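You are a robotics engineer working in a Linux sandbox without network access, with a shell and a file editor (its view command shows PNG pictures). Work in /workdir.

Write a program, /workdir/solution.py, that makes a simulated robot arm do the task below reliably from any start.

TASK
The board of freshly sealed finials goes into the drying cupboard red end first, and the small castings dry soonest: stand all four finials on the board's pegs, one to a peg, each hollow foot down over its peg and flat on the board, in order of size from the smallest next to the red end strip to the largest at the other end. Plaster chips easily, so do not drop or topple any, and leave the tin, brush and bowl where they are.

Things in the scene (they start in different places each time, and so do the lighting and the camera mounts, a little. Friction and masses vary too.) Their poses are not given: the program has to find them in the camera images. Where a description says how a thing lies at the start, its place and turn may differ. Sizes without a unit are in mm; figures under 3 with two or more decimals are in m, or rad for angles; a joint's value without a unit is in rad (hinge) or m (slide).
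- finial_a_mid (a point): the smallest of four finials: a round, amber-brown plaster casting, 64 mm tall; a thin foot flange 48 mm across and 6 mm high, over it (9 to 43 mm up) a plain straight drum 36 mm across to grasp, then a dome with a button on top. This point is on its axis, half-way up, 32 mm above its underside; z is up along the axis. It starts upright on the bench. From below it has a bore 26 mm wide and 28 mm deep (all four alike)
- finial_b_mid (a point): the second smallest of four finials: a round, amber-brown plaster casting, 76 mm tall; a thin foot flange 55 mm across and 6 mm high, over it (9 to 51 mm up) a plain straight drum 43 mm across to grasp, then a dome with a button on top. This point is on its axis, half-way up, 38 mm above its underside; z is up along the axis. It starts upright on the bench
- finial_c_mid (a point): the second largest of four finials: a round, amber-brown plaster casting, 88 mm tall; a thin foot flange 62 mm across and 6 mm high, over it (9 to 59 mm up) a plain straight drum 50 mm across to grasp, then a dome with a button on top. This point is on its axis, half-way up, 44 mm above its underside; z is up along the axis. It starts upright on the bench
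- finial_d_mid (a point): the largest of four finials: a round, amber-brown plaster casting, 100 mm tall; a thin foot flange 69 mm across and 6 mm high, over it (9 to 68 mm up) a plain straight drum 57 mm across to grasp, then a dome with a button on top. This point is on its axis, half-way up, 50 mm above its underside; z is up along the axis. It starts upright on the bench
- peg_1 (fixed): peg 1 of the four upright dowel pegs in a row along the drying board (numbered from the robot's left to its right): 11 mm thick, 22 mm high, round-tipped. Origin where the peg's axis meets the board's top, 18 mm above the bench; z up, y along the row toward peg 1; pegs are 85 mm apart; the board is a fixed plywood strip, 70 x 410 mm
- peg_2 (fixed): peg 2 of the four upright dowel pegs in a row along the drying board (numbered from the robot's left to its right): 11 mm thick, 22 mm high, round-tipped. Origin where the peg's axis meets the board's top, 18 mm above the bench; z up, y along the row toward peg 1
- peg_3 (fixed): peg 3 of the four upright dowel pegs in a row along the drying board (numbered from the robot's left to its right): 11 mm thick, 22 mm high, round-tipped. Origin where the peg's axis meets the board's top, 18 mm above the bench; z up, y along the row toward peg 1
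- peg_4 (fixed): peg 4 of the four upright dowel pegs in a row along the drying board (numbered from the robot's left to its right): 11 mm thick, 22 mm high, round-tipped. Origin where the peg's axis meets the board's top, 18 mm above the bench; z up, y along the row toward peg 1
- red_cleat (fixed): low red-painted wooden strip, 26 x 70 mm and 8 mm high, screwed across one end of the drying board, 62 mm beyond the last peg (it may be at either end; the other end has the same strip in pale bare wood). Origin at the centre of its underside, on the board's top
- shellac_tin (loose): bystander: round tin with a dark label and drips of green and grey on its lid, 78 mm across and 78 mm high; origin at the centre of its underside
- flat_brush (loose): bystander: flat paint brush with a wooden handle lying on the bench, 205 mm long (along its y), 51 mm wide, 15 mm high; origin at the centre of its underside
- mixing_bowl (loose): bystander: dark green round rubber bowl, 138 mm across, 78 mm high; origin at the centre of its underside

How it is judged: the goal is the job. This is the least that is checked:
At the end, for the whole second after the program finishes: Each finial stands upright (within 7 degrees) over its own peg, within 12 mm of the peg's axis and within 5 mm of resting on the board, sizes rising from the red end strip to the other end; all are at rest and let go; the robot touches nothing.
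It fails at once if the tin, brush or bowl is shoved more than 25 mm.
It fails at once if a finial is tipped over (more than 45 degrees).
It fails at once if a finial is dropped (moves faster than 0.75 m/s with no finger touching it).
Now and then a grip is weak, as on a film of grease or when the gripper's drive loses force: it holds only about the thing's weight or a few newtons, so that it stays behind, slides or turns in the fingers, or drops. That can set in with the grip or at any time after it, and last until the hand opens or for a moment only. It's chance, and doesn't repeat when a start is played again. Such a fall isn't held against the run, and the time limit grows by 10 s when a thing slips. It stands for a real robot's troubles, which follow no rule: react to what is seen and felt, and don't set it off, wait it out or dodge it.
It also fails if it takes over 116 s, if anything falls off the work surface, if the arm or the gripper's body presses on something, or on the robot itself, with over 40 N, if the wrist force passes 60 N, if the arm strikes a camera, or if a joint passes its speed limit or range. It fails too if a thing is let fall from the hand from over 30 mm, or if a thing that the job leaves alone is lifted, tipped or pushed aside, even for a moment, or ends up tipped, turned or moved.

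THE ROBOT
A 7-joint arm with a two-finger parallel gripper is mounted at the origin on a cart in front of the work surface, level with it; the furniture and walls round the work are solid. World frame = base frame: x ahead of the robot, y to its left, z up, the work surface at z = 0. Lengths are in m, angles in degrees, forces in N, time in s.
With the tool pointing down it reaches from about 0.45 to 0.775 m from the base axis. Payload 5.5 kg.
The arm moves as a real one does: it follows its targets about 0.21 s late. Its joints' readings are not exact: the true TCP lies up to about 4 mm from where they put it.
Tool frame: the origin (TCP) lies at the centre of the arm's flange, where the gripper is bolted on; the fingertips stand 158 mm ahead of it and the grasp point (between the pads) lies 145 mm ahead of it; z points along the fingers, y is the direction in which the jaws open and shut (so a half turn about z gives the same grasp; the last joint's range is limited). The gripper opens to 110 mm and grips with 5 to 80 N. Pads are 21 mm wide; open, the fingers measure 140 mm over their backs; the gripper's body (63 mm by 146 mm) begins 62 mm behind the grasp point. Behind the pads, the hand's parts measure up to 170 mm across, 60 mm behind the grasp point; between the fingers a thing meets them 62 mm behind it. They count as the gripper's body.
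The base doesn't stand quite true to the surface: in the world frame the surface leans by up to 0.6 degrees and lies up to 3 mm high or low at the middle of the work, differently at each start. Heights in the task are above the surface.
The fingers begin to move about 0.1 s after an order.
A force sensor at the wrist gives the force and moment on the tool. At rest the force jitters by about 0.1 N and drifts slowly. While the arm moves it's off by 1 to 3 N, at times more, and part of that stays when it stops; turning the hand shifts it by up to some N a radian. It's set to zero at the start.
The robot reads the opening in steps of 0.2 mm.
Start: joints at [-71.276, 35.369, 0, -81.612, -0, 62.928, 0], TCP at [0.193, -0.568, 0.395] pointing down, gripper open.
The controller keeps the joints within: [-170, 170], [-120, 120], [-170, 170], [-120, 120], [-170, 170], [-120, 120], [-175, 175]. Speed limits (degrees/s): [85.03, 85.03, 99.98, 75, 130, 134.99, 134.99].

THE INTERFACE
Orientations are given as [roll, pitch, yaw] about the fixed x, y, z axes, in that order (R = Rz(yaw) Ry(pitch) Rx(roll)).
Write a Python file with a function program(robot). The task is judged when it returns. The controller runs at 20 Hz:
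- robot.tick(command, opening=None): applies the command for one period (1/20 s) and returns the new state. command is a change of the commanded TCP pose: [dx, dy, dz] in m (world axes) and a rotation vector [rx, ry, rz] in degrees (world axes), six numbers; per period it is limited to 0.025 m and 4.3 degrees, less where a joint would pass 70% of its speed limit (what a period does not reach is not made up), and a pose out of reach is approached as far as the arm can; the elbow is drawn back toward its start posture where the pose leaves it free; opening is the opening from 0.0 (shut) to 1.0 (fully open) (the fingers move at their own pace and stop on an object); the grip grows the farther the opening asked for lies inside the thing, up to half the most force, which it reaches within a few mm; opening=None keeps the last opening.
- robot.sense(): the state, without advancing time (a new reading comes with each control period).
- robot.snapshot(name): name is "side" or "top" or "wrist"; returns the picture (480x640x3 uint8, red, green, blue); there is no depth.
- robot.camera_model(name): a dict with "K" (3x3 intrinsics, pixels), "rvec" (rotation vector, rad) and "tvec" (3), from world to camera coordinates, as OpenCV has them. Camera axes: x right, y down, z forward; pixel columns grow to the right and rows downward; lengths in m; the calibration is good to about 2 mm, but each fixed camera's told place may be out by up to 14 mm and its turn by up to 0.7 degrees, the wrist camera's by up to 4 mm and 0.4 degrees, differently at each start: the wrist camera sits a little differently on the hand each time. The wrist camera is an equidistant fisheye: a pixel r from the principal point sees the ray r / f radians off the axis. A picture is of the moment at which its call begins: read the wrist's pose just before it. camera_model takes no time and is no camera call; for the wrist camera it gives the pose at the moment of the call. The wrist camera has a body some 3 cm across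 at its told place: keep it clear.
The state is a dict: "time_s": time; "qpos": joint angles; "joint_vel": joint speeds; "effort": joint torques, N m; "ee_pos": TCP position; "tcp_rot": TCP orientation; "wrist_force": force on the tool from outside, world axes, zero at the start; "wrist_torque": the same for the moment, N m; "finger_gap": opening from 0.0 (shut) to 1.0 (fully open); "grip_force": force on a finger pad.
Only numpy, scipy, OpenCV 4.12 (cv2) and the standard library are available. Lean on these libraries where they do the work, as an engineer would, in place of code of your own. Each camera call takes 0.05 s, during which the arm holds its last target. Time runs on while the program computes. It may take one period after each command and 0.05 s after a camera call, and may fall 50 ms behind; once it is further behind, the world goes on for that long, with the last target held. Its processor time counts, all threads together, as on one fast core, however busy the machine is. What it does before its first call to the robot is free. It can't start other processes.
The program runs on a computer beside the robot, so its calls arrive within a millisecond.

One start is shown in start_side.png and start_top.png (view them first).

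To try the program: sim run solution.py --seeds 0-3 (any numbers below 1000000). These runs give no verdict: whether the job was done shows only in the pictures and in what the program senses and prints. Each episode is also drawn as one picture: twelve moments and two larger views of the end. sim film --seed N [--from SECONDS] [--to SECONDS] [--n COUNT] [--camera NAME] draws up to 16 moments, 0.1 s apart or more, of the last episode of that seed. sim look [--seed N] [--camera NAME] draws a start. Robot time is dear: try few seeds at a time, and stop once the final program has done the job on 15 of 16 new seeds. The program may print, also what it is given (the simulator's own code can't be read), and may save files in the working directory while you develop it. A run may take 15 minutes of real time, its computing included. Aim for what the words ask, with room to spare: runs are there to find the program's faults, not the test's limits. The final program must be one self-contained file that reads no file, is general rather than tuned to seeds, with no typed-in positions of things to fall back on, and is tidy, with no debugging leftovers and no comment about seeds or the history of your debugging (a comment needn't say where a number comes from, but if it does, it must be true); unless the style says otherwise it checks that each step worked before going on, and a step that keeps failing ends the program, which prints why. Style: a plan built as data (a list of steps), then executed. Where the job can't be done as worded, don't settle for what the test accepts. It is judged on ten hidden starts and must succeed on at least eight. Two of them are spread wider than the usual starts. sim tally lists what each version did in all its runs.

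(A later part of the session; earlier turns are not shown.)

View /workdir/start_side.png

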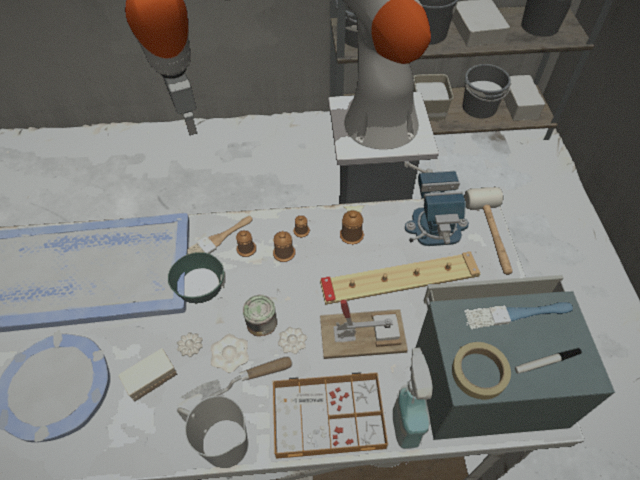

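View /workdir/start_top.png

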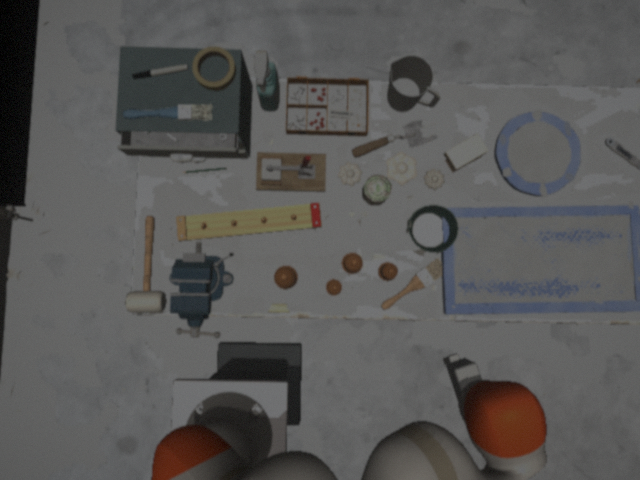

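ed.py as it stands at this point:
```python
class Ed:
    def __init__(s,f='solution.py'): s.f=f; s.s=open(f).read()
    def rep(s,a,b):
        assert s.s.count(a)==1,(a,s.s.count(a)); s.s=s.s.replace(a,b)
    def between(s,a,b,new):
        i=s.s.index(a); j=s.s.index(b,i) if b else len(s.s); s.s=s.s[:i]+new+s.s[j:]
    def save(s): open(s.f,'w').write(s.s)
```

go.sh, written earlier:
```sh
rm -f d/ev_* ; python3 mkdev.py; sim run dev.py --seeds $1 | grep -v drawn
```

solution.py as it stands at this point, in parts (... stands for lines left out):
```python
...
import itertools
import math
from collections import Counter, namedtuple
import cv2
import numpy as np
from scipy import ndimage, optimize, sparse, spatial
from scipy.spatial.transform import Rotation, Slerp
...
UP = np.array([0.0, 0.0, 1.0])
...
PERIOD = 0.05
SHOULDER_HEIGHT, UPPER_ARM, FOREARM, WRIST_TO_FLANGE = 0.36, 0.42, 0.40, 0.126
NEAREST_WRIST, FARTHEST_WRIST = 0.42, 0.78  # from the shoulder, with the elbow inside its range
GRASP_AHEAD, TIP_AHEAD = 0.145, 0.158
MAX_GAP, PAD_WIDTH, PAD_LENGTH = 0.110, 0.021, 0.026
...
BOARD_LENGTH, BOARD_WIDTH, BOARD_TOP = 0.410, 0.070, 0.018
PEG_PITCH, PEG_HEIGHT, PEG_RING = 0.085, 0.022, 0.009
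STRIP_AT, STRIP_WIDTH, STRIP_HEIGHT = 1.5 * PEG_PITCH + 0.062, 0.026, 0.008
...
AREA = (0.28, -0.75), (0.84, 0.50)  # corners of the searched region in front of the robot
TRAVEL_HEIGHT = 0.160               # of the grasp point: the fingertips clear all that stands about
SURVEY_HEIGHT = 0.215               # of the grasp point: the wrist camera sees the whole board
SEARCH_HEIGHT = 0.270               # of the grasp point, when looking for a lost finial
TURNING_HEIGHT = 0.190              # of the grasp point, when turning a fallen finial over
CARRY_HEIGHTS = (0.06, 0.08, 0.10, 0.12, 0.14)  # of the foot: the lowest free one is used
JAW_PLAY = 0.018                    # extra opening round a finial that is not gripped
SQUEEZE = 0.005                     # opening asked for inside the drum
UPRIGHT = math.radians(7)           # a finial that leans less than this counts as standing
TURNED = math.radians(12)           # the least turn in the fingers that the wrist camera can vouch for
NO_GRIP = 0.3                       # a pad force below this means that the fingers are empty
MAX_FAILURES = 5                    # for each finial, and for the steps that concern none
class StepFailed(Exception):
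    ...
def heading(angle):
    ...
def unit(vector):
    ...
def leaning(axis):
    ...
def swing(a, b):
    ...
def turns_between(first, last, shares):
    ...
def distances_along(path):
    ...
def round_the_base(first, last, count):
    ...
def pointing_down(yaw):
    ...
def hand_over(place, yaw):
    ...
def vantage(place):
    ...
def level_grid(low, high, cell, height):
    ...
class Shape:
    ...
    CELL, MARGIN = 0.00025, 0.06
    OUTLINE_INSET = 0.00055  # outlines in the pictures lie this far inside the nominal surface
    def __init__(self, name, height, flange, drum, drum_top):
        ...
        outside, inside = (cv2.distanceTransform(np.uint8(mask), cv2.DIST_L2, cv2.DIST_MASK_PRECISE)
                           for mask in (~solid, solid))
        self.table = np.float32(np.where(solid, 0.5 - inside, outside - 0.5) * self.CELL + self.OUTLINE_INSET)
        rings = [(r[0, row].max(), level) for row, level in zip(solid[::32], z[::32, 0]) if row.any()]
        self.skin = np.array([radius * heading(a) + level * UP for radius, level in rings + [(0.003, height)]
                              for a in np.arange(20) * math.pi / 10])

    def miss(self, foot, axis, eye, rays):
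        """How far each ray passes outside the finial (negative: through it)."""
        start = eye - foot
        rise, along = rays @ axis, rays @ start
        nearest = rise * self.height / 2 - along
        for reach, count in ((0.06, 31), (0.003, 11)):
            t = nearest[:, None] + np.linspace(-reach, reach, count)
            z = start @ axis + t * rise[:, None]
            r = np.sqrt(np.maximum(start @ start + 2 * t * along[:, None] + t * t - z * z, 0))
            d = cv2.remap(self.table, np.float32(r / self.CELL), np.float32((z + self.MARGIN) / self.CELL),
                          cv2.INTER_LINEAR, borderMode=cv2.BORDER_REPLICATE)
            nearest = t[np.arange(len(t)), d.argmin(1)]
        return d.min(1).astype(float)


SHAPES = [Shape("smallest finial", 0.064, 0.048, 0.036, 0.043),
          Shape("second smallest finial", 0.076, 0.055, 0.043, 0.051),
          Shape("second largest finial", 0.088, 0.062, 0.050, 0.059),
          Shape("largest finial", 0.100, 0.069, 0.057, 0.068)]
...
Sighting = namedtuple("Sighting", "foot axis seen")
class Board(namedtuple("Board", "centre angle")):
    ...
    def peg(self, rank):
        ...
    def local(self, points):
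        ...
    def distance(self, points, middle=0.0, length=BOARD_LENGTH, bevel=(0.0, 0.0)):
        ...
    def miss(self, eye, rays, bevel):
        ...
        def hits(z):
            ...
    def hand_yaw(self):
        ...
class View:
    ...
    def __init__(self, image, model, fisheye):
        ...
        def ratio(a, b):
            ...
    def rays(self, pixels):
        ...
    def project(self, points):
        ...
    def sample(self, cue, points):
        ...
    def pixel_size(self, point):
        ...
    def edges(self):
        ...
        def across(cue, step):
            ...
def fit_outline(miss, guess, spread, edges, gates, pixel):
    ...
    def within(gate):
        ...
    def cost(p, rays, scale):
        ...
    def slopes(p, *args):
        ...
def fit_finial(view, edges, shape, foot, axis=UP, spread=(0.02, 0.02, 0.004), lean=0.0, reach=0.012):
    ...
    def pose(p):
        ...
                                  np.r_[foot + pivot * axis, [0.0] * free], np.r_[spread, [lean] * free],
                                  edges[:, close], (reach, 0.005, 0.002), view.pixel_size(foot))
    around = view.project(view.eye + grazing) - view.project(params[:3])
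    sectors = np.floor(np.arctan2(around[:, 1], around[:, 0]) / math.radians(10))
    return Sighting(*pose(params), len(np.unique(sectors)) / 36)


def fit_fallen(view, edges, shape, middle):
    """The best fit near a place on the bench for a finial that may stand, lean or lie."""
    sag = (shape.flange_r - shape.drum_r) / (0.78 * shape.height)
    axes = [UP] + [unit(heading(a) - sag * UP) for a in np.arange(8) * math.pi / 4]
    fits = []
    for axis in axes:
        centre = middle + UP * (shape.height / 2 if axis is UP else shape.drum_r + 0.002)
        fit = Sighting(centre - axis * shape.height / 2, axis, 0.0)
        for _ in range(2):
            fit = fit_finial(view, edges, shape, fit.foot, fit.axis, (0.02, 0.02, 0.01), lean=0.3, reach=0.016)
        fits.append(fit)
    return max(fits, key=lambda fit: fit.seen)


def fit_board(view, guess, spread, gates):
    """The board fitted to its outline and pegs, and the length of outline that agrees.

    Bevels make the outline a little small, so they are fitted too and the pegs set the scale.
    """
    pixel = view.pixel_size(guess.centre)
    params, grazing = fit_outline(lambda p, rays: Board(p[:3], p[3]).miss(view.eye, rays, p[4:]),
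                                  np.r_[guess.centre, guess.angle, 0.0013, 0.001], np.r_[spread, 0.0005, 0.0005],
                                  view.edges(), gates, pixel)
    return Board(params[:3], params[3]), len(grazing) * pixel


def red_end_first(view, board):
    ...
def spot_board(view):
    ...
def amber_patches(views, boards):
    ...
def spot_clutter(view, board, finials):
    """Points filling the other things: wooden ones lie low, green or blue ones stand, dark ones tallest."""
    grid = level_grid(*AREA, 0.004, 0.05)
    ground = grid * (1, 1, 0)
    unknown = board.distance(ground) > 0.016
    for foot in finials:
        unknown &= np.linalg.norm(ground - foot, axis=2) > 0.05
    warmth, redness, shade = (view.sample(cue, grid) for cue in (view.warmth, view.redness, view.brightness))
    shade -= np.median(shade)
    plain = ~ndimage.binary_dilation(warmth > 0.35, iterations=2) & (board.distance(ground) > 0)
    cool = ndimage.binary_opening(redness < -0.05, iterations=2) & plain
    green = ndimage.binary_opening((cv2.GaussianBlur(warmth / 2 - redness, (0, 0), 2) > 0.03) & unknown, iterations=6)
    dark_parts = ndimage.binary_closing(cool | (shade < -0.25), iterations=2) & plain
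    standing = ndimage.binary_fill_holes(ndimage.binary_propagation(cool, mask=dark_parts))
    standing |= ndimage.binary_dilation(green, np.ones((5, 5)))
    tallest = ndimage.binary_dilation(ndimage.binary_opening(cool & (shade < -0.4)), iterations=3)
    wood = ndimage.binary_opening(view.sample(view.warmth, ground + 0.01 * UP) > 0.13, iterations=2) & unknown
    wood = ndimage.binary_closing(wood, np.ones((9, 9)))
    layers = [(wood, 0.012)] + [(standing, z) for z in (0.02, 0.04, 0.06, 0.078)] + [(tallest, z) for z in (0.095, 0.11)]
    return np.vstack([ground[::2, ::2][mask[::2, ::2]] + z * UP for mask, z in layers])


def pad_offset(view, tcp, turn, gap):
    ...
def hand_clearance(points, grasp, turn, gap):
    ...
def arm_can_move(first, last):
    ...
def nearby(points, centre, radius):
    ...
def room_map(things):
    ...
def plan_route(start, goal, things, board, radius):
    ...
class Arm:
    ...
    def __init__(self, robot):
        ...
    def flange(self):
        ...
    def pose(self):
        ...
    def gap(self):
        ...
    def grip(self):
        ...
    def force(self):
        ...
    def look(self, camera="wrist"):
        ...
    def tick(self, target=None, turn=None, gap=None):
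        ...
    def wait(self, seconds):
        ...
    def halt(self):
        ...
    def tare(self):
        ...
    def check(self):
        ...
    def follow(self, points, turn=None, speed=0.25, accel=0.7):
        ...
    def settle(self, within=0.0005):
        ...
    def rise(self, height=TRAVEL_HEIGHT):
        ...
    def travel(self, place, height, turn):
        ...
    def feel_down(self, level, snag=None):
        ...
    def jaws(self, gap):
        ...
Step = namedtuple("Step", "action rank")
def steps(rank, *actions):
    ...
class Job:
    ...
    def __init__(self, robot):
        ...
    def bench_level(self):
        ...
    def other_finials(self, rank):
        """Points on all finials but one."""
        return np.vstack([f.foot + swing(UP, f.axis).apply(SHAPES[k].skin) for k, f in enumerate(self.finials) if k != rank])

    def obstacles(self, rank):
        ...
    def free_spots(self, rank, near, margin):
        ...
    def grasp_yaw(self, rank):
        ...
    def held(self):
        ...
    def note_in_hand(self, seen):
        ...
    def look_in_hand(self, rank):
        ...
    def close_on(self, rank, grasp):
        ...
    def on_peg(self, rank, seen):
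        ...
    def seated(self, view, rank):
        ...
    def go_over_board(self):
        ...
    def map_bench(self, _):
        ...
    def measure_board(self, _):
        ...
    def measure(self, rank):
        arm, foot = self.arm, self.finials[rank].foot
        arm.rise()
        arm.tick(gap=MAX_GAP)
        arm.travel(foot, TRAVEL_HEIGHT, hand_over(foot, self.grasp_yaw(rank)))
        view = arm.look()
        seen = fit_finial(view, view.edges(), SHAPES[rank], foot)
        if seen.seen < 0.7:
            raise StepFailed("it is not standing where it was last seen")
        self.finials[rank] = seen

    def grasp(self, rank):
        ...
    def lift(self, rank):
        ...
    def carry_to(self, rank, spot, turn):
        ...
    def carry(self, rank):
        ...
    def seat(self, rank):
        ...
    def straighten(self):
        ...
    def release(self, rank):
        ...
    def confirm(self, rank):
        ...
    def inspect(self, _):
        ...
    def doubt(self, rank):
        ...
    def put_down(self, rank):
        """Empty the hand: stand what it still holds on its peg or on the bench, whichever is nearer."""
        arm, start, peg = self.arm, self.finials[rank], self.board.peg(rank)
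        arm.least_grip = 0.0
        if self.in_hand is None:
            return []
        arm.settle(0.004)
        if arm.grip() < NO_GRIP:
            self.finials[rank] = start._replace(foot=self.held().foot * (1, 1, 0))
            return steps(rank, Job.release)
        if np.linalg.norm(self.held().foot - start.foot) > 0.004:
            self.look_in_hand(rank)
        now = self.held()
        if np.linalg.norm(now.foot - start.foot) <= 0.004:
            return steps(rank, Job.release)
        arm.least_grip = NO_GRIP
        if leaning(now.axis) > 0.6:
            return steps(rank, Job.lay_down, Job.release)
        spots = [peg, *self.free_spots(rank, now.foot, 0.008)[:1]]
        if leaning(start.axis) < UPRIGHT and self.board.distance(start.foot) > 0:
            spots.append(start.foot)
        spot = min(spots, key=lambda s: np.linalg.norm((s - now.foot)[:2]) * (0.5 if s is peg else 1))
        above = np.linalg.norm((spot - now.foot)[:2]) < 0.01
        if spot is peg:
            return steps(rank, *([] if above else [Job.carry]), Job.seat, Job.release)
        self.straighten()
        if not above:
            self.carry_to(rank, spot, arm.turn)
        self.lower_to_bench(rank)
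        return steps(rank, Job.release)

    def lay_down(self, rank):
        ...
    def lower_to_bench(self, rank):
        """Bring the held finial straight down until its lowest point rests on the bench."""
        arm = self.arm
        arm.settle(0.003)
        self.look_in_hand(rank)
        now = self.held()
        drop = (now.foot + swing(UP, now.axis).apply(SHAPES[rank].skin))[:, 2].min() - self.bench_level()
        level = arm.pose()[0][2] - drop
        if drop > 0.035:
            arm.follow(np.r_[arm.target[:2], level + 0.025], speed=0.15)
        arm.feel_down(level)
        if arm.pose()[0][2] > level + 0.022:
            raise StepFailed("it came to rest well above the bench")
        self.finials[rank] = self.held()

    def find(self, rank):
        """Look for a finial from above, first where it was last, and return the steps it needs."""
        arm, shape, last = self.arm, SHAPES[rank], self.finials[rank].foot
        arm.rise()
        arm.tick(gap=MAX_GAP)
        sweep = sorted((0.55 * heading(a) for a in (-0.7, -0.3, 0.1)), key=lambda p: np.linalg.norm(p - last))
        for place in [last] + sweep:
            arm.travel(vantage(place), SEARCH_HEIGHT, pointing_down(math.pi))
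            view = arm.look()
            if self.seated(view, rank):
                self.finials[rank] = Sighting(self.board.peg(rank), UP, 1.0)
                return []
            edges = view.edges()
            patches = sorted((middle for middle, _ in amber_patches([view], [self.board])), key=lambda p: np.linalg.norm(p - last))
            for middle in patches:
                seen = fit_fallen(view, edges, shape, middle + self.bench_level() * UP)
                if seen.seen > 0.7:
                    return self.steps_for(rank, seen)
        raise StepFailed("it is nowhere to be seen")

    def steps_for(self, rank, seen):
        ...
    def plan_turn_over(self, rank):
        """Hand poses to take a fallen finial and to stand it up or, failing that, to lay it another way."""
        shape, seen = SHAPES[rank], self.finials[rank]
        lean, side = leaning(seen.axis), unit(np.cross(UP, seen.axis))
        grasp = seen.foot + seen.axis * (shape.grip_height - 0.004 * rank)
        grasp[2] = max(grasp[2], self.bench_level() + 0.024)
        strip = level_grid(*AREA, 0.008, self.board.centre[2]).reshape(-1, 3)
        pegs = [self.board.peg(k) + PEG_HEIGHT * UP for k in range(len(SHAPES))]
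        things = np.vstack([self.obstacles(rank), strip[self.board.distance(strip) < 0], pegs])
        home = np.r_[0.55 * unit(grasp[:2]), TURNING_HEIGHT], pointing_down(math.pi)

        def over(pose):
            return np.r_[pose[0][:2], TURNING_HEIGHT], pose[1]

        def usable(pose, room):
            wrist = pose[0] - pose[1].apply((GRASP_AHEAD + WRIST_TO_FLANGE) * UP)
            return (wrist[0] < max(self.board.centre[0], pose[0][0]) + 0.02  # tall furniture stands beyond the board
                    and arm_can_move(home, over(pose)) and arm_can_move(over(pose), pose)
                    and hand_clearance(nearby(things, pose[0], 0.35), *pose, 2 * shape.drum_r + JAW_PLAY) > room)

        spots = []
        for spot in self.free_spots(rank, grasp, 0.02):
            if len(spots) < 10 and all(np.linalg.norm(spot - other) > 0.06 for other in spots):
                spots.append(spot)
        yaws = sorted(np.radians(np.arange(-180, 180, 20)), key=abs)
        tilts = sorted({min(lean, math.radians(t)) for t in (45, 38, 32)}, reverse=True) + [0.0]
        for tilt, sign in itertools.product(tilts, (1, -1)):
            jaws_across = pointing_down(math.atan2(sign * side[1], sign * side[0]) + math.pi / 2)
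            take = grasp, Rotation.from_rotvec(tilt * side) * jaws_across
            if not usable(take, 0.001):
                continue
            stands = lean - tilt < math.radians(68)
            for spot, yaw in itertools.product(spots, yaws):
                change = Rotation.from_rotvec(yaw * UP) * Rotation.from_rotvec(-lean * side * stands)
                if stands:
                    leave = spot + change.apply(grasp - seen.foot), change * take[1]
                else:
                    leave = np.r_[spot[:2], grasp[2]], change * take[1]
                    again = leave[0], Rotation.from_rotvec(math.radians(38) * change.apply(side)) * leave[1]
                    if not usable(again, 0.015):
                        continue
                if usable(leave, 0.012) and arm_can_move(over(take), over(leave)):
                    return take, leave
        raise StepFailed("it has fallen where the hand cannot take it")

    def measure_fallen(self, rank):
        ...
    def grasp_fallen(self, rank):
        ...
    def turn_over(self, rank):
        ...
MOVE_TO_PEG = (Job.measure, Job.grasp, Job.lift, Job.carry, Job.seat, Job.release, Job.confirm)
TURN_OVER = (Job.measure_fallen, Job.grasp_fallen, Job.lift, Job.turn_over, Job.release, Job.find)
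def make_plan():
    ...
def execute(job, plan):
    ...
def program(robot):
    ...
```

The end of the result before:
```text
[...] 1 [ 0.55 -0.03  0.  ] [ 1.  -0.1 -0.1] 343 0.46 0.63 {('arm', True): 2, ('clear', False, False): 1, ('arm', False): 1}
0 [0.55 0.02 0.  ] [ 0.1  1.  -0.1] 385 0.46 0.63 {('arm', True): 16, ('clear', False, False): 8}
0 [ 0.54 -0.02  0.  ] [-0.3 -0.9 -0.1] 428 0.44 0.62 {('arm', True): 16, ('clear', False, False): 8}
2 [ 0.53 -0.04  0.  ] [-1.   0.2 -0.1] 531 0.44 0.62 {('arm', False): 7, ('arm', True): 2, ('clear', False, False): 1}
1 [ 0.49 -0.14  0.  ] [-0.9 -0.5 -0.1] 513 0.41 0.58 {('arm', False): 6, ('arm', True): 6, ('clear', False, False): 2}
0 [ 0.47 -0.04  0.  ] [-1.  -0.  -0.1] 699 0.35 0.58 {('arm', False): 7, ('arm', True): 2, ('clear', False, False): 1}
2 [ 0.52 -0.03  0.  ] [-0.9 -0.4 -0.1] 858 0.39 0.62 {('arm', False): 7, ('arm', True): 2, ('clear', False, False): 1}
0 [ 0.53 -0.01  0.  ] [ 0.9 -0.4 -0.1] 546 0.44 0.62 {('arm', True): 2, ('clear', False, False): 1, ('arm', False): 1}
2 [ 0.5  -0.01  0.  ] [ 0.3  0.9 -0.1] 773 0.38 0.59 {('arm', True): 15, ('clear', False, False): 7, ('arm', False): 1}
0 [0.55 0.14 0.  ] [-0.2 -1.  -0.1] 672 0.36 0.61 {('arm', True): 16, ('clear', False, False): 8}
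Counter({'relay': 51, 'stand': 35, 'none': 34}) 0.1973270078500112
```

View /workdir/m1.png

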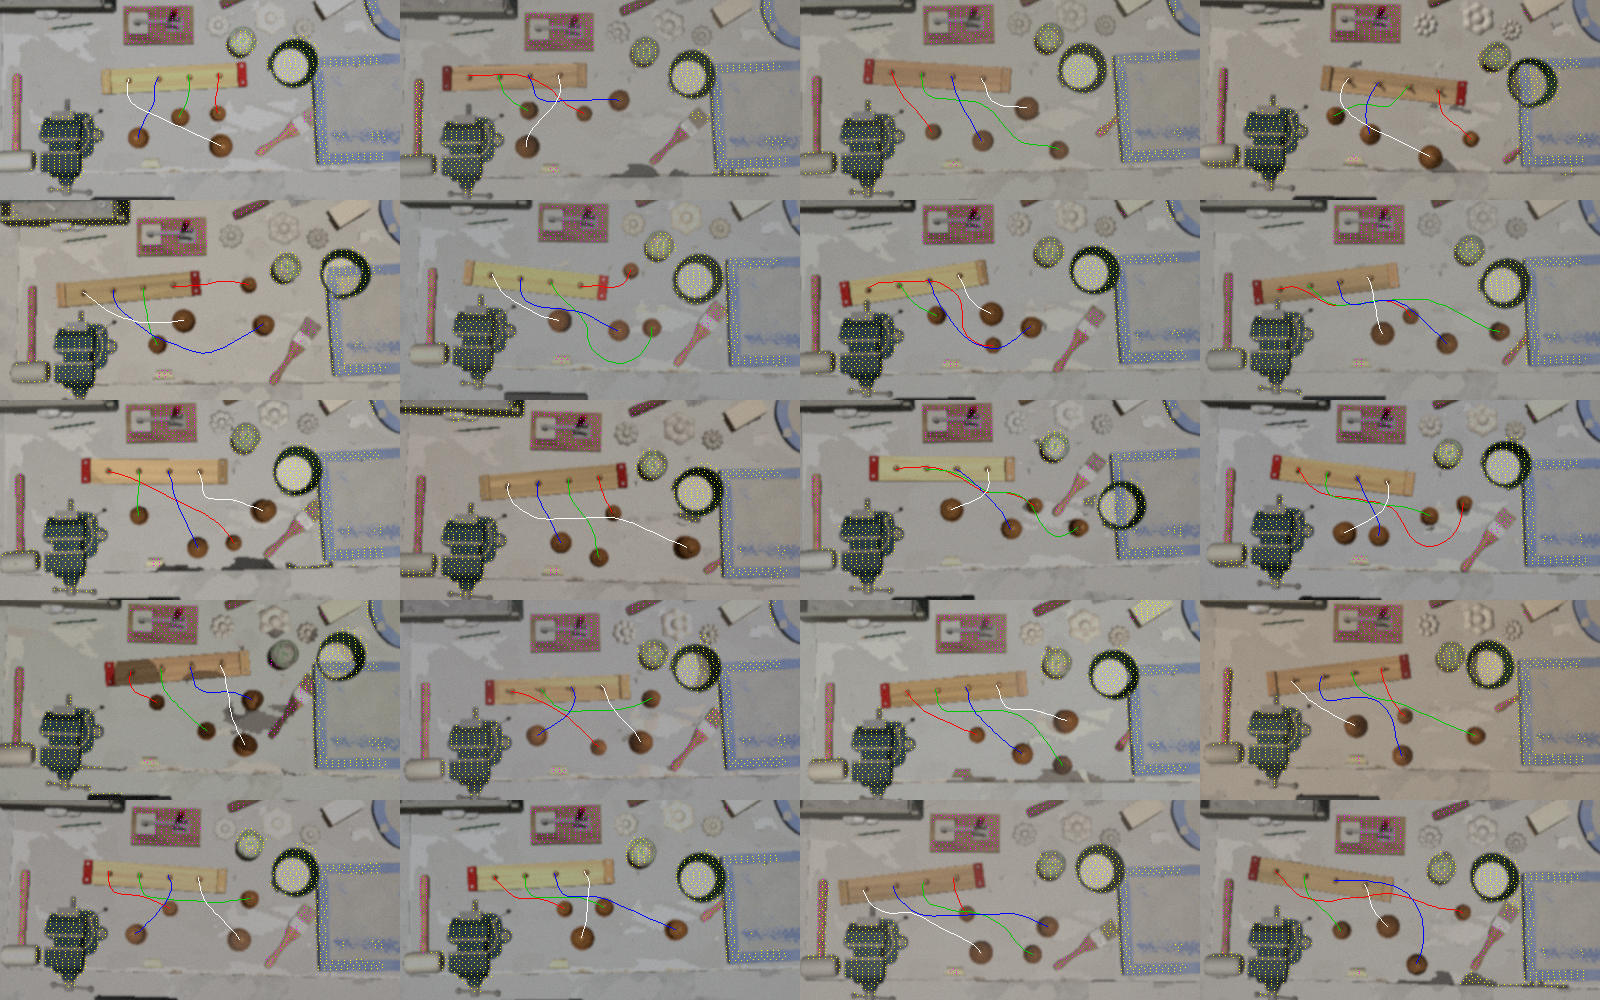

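```bash
cd /workdir; python3 - <<'E'
from ed import Ed
e=Ed()
e.rep("(0, 0), 2) > 0.03) & unknown, iterations=6)","(0, 0), 3) > 0.022) & unknown, iterations=6)")
e.rep("ndimage.binary_dilation(green, np.ones((5, 5)))","ndimage.binary_dilation(green, np.ones((3, 3)))")
e.rep('''    def miss(self, foot, axis''','''    def points(self, seen):
        """Points on the surface of the finial as it was seen."""
        return seen.foot + swing(UP, seen.axis).apply(self.skin)

    def miss(self, foot, axis''')
e.rep("f.foot + swing(UP, f.axis).apply(SHAPES[k].skin)","SHAPES[k].points(f)")
e.rep('''        now = self.held()
        drop = (now.foot + swing(UP, now.axis).apply(SHAPES[rank].skin))[:, 2].min() -''','''        drop = SHAPES[rank].points(self.held())[:, 2].min() -''')
e.between("def fit_fallen","def fit_board",'''def fit_any_way_up(view, edges, shape, middle):
    """The best fit near a place on the bench for a finial that may stand, lean or lie.

    A fit that floats or sinks is refused: it is a finial of another size at a false distance.
    """
    sag = (shape.flange_r - shape.drum_r) / (0.78 * shape.height)
    best = Sighting(middle, UP, 0.0)
    for axis in [UP] + [unit(heading(a) - sag * UP) for a in np.arange(8) * math.pi / 4]:
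        centre = middle + UP * (shape.height / 2 if axis is UP else shape.drum_r + 0.002)
        fit = Sighting(centre - axis * shape.height / 2, axis, 0.0)
        for _ in range(2):
            fit = fit_finial(view, edges, shape, fit.foot, fit.axis, (0.02, 0.02, 0.01), lean=0.3, reach=0.016)
        if fit.seen > best.seen and -0.015 < shape.points(fit)[:, 2].min() - middle[2] < BOARD_TOP + 0.012:
            best = fit
        if best.seen > 0.95:
            break
    return best


''')
e.rep("fit_fallen(view","fit_any_way_up(view")
e.rep('''        if seen.seen < 0.7:
            raise StepFailed("it is not standing''','''        if seen.seen < 0.7 or abs(seen.foot[2] - foot[2]) > 0.014:
            raise StepFailed("it is not standing''')
e.rep("reverse=True) + [0.0]","reverse=True) + [0.0, 0.35, -0.35]")
e.rep("Rotation.from_rotvec(math.radians(38) * change.apply(side)) * leave[1]","change * Rotation.from_rotvec(math.radians(38) * side) * jaws_across")
e.save()
E
python3 an7.py | tail -1
cat > inject.py <<'E'
_carry=Job.carry_to; _done=[]
def _c(s,rank,spot,turn):
    if rank in (2,) and rank not in _done:
        _done.append(rank); t=Arm.tick
        def tick(a,target=None,turn=None,gap=None):
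            if s.board.distance(a.target)<0.012:
                gap=2*SHAPES[rank].drum_r+0.003; Arm.tick=t; _ev('INJECT')
            t(a,target,turn,gap)
        Arm.tick=tick
    return _carry(s,rank,spot,turn)
Job.carry_to=_c
_mb=Job.measure_board
def measure_board(s,r):
    _mb(s,r); s.finials[0],s.finials[1]=s.finials[1],s.finials[0]
Job.measure_board=measure_board
E
sh go.sh 8-9; for f in d/ev_*; do echo $f; grep -v "fit_" $f ; done
```

```text
Counter({'relay': 65, 'stand': 35, 'none': 20}) 0.19958420594533285
seed 8: stopped at 116.01 s: out of time (116.01 s, 4.62 s of it while the program computed)
  peaks (forces smoothed over 0.04 s; joint_speed as a share of its limit): {'wrist_N': 15.25, 'joint_speed': 0.65}
  printed:
    smallest finial: step 'measure' failed: it is not standing where it was last seen
    smallest finial: step 'measure_fallen' failed: it has rolled on
    second smallest finial: step 'measure' failed: it is not standing where it was last seen
    second smallest finial: step 'lift' failed: the grip fell to 30.2 N
    second smallest finial: step 'lift' failed: the grip fell to 4.2 N
    second largest finial: step 'carry' failed: the grip fell to 0.0 N
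    second largest finial: step 'lift' failed: the grip fell to 12.8 N
    log 556
seed 9: ran (61.12 s, 2.62 s of it while the program computed)
  peaks (forces smoothed over 0.04 s; joint_speed as a share of its limit): {'wrist_N': 11.11, 'joint_speed': 0.66}
  printed:
    smallest finial: step 'measure' failed: it is not standing where it was last seen
    smallest finial: step 'lift' failed: the grip fell to 15.8 N
    second largest finial: step 'carry' failed: the grip fell to 0.2 N
    second largest finial: step 'grasp_fallen' failed: it has fallen where the hand cannot take it
    second largest finial: step 'grasp_fallen' failed: it has fallen where the hand cannot take it
    second largest finial: step 'grasp_fallen' failed: it has fallen where the hand cannot take it
    second largest finial: step 'grasp_fallen' failed: it has fallen where the hand cannot take it
    Giving up after 5 failures with the second largest finial.
    log 2278
2 run
d/ev_2278.txt
  0.00 map_bench (None,) [192.7, -568.3, 250.1] yaw 109 peg 
  0.35 measure_board (None,) [192.6, -568.3, 250.0] yaw 109 peg 
  3.45     pad_offset #2 [-0.6, -1.8, -1.8]
  3.50 measure (0,) [573.4, -98.0, 214.9] yaw 182 peg 
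  5.05 put_down (0,) [465.0, -184.5, 160.1] yaw 185 peg 
  5.05 find (0,) [465.0, -184.5, 160.1] yaw 185 peg 
  6.67 measure (0,) [464.6, -184.7, 269.6] yaw 180 peg 
  8.32 grasp (0,) [523.0, -53.9, 160.2] yaw 150 peg 
 10.72     inhand [0.7, -0.1, 30.8] [0.0, -0.0, -1.0] 0.5 gap 35.0 grip 40.0 z 29.8
 10.72 lift (0,) [523.2, -53.4, 29.8] yaw 150 peg 
 10.77 put_down (0,) [523.2, -53.4, 29.8] yaw 150 peg 
 10.77 release (0,) [523.2, -53.4, 29.8] yaw 150 peg [627.2, -242.1, 17.7]
 12.32 find (0,) [523.5, -53.4, 149.5] yaw 150 peg 
 13.80 measure (0,) [523.2, -53.4, 269.5] yaw 180 peg 
 15.20 grasp (0,) [523.2, -53.6, 160.3] yaw 150 peg 
 17.60     inhand [0.9, -0.1, 31.4] [0.0, -0.0, -1.0] 0.53 gap 35.0 grip 40.0 z 30.2
 17.60 lift (0,) [523.2, -53.6, 30.2] yaw 150 peg 
 18.15     inhand [0.4, -0.2, 31.0] [0.0, -0.0, -1.0] 0.5 gap 35.0 grip 40.0 z 39.4
 18.15 carry (0,) [523.2, -53.6, 39.4] yaw 150 peg 
 20.75 seat (0,) [625.4, -241.6, 90.2] yaw 184 peg 
 20.95     inhand [0.0, -0.2, 30.6] [0.0, -0.0, -1.0] 0.58 gap 35.0 grip 40.0 z 89.2
 24.25 release (0,) [626.3, -242.6, 48.7] yaw 185 peg [627.2, -242.1, 17.7]
 25.65 confirm (0,) [626.5, -242.7, 148.0] yaw 185 peg 
 26.00 measure (1,) [626.3, -242.6, 159.2] yaw 185 peg 
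 28.65 grasp (1,) [465.0, -184.7, 160.0] yaw 185 peg 
 31.05     inhand [0.8, -0.1, 38.8] [-0.0, 0.0, -1.0] 0.53 gap 42.2 grip 40.0 z 38.0
 31.05 lift (1,) [459.2, -187.8, 38.0] yaw 185 peg 
 31.60     inhand [0.6, -0.1, 38.7] [-0.0, 0.0, -1.0] 0.5 gap 42.2 grip 40.0 z 47.3
 31.60 carry (1,) [459.2, -187.9, 47.3] yaw 185 peg 
 33.75 seat (1,) [618.8, -157.5, 98.0] yaw 185 peg 
 33.95     inhand [0.3, -0.2, 38.4] [-0.0, 0.0, -1.0] 0.53 gap 42.2 grip 40.0 z 96.9
 37.50 release (1,) [620.1, -157.3, 55.3] yaw 185 peg [620.4, -157.4, 17.7]
 38.90 confirm (1,) [620.3, -157.3, 148.7] yaw 185 peg 
 39.25 measure (2,) [620.1, -157.3, 159.3] yaw 185 peg 
 41.10 grasp (2,) [560.2, -398.7, 160.0] yaw 160 peg 
 43.45     inhand [0.5, -0.1, 45.9] [-0.0, -0.0, -1.0] 0.58 gap 49.3 grip 40.0 z 45.0
 43.45 lift (2,) [554.6, -405.0, 45.0] yaw 160 peg 
 44.00     inhand [0.4, -0.2, 45.8] [-0.0, -0.0, -1.0] 0.58 gap 49.3 grip 40.0 z 54.1
 44.00 carry (2,) [554.6, -404.9, 54.1] yaw 160 peg 
 46.70 INJECT
 46.85 put_down (2,) [563.0, -80.8, 105.5] yaw 181 peg 
 47.15 release (2,) [590.9, -71.6, 105.5] yaw 183 peg [613.6, -72.6, 17.7]
 48.10 find (2,) [593.7, -71.0, 144.2] yaw 183 peg 
 50.01 measure_fallen (2,) [590.6, -71.8, 269.6] yaw 180 peg 
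 51.41 grasp_fallen (2,) [491.6, -27.2, 190.3] yaw 180 peg 
 51.41 put_down (2,) [491.6, -27.2, 190.3] yaw 180 peg 
 51.41 find (2,) [491.6, -27.2, 190.3] yaw 180 peg 
 53.02 measure_fallen (2,) [531.7, -9.1, 269.7] yaw 180 peg 
 54.17 grasp_fallen (2,) [492.0, -26.8, 190.4] yaw 180 peg 
 54.17 put_down (2,) [492.0, -26.8, 190.4] yaw 180 peg 
 54.17 find (2,) [492.0, -26.8, 190.4] yaw 180 peg 
 55.83 measure_fallen (2,) [531.6, -9.1, 269.6] yaw 180 peg 
 56.98 grasp_fallen (2,) [492.0, -26.9, 190.3] yaw 180 peg 
 56.98 put_down (2,) [492.0, -26.9, 190.3] yaw 180 peg 
 56.98 find (2,) [492.0, -26.9, 190.3] yaw 180 peg 
 58.60 measure_fallen (2,) [531.6, -9.2, 269.7] yaw 180 peg 
 59.75 grasp_fallen (2,) [492.0, -26.8, 190.3] yaw 180 peg 
d/ev_556.txt
  0.00 map_bench (None,) [192.6, -568.3, 250.0] yaw 109 peg 
  0.50 measure_board (None,) [192.6, -568.2, 250.0] yaw 109 peg 
  3.40     pad_offset #2 [0.6, 1.2, -1.5]
  3.45 measure (0,) [548.8, -141.6, 215.0] yaw 186 peg 
  5.20 put_down (0,) [522.3, -336.0, 160.1] yaw 140 peg 
  5.20 find (0,) [522.3, -336.0, 160.1] yaw 140 peg 
  7.11 measure_fallen (0,) [522.2, -336.5, 269.6] yaw 180 peg 
  8.16 put_down (0,) [517.9, -337.7, 190.4] yaw 180 peg 
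  8.16 find (0,) [517.9, -337.7, 190.4] yaw 180 peg 
 10.57 measure (0,) [535.6, -341.2, 269.5] yaw 180 peg 
 12.38 grasp (0,) [394.0, -277.2, 160.2] yaw 215 peg 
 14.82     inhand [-0.2, 0.1, 29.8] [0.0, -0.0, -1.0] 0.58 gap 35.0 grip 40.0 z 30.2
 14.82 lift (0,) [396.4, -278.0, 30.2] yaw 215 peg 
 15.38     inhand [-0.6, 0.0, 29.5] [0.0, -0.0, -1.0] 0.58 gap 35.0 grip 40.0 z 39.5
 15.38 carry (0,) [396.4, -278.0, 39.5] yaw 215 peg 
 18.62 seat (0,) [589.4, -20.1, 89.8] yaw 185 peg 
 18.82     inhand [-0.7, -0.0, 29.4] [0.0, -0.0, -1.0] 0.56 gap 35.0 grip 40.0 z 88.8
 22.38 release (0,) [591.5, -18.0, 47.7] yaw 184 peg [592.0, -19.7, 18.6]
 23.77 confirm (0,) [591.9, -18.1, 148.1] yaw 184 peg 
 24.12 measure (1,) [591.6, -18.1, 159.4] yaw 184 peg 
 26.32 put_down (1,) [536.1, -341.1, 160.2] yaw 150 peg 
 26.32 find (1,) [536.1, -341.1, 160.2] yaw 150 peg 
 27.87 measure (1,) [535.9, -341.3, 269.9] yaw 180 peg 
 29.47 grasp (1,) [522.4, -339.2, 160.3] yaw 140 peg 
 31.82     inhand [0.3, -0.1, 38.3] [0.0, 0.0, -1.0] 0.53 gap 42.2 grip 40.0 z 38.2
 31.82 lift (1,) [523.0, -338.4, 38.2] yaw 140 peg 
 31.92 put_down (1,) [523.0, -338.4, 38.2] yaw 140 peg 
 31.92 release (1,) [523.0, -338.4, 38.2] yaw 140 peg [598.8, -104.4, 18.6]
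 33.42 find (1,) [523.3, -338.5, 149.6] yaw 140 peg 
 35.03 measure (1,) [523.1, -338.4, 270.0] yaw 180 peg 
 36.58 grasp (1,) [522.4, -339.3, 160.4] yaw 140 peg 
 38.93     inhand [0.1, -0.3, 37.8] [0.0, 0.0, -1.0] 0.47 gap 42.2 grip 40.0 z 38.2
 38.93 lift (1,) [522.9, -338.5, 38.2] yaw 140 peg 
 38.98 put_down (1,) [522.8, -338.6, 38.2] yaw 140 peg 
 38.98 release (1,) [522.8, -338.6, 38.2] yaw 140 peg [598.8, -104.4, 18.6]
 40.48 find (1,) [523.1, -338.7, 149.5] yaw 140 peg 
 42.12 measure (1,) [522.9, -338.5, 270.0] yaw 180 peg 
 43.73 grasp (1,) [522.2, -339.8, 160.3] yaw 140 peg 
 46.08     inhand [0.1, -0.2, 37.7] [-0.0, -0.0, -1.0] 0.56 gap 42.2 grip 40.0 z 38.0
 46.08 lift (1,) [522.6, -338.9, 38.0] yaw 140 peg 
 46.62     inhand [-0.0, -0.2, 37.8] [-0.0, -0.0, -1.0] 0.53 gap 42.2 grip 40.0 z 47.2
 46.62 carry (1,) [522.5, -338.9, 47.2] yaw 140 peg 
 49.38 seat (1,) [596.8, -104.8, 98.2] yaw 184 peg 
 49.58     inhand [-0.2, -0.1, 37.8] [-0.0, -0.0, -1.0] 0.53 gap 42.2 grip 40.0 z 97.2
 53.12 release (1,) [598.9, -103.4, 55.5] yaw 184 peg [598.8, -104.4, 18.6]
 54.52 confirm (1,) [599.3, -103.6, 148.9] yaw 184 peg 
 54.92 measure (2,) [599.0, -103.5, 159.4] yaw 184 peg 
 56.73 grasp (2,) [422.5, -188.1, 160.2] yaw 185 peg 
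 59.02     inhand [0.2, -0.1, 45.7] [-0.0, 0.0, -1.0] 0.58 gap 49.3 grip 40.0 z 44.5
 59.02 lift (2,) [421.4, -188.2, 44.5] yaw 185 peg 
 59.58     inhand [-0.1, -0.1, 45.7] [-0.0, 0.0, -1.0] 0.58 gap 49.3 grip 40.0 z 53.8
 59.58 carry (2,) [421.4, -188.2, 53.8] yaw 185 peg 
 61.23 INJECT
 61.38 put_down (2,) [554.4, -204.0, 106.4] yaw 185 peg 
 61.67 release (2,) [584.2, -196.8, 106.5] yaw 185 peg [605.6, -189.2, 18.6]
 62.62 find (2,) [587.1, -196.1, 144.6] yaw 185 peg 
 64.97 measure_fallen (2,) [584.6, -197.0, 269.8] yaw 180 peg 
 66.52 grasp_fallen (2,) [478.7, -171.0, 190.2] yaw 180 peg 
 72.17     inhand [37.4, 0.0, -2.5] [-0.997, 0.001, 0.076] 0.5 gap 49.2 grip 40.0 z 27.1
 72.17 lift (2,) [484.7, -168.7, 27.1] yaw 24 peg 
 72.72     inhand [37.4, 0.0, -2.2] [-0.997, 0.001, 0.076] 0.47 gap 49.2 grip 40.0 z 36.4
 72.72 turn_over (2,) [484.7, -168.7, 36.4] yaw 24 peg 
 74.82     inhand [37.3, -0.1, -2.5] [-0.997, 0.001, 0.076] 0.56 gap 49.2 grip 40.0 z 190.1
 78.67 release (2,) [480.4, -170.2, 27.2] yaw 44 peg [605.6, -189.2, 18.6]
 80.22 find (2,) [480.8, -170.3, 149.5] yaw 44 peg 
 83.73 measure_fallen (2,) [507.5, -144.4, 270.1] yaw 180 peg 
 84.98 grasp_fallen (2,) [476.2, -175.1, 190.3] yaw 180 peg 
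 90.33     inhand [28.6, -1.0, 21.6] [-0.77, 0.001, -0.638] 0.5 gap 49.3 grip 40.0 z 28.1
 90.33 lift (2,) [480.6, -171.2, 28.1] yaw 44 peg 
 90.38 put_down (2,) [480.6, -171.3, 28.1] yaw 44 peg 
 90.38 release (2,) [480.6, -171.3, 28.1] yaw 44 peg [605.6, -189.2, 18.6]
 91.93 find (2,) [480.9, -171.5, 149.6] yaw 44 peg 
 95.53 measure_fallen (2,) [507.9, -145.2, 270.1] yaw 180 peg 
 96.78 grasp_fallen (2,) [476.5, -175.6, 190.3] yaw 180 peg 
102.19     inhand [28.9, -0.5, 22.8] [-0.767, 0.001, -0.642] 0.58 gap 49.3 grip 40.0 z 28.0
102.19 lift (2,) [480.8, -171.5, 28.0] yaw 43 peg 
102.74     inhand [28.6, -0.5, 24.0] [-0.767, 0.001, -0.642] 0.56 gap 49.3 grip 40.0 z 37.2
102.74 turn_over (2,) [480.8, -171.6, 37.2] yaw 43 peg 
106.89     inhand [29.1, -0.2, 25.8] [-0.767, 0.001, -0.642] 0.64 gap 49.3 grip 40.0 z 190.0
109.54 release (2,) [460.3, -290.2, 38.4] yaw 43 peg [605.6, -189.2, 18.6]
111.04 find (2,) [460.8, -290.2, 149.5] yaw 43 peg 
114.28 measure (2,) [459.6, -291.0, 270.1] yaw 180 peg 
115.67 grasp (2,) [459.6, -292.6, 160.3] yaw 185 peg
```

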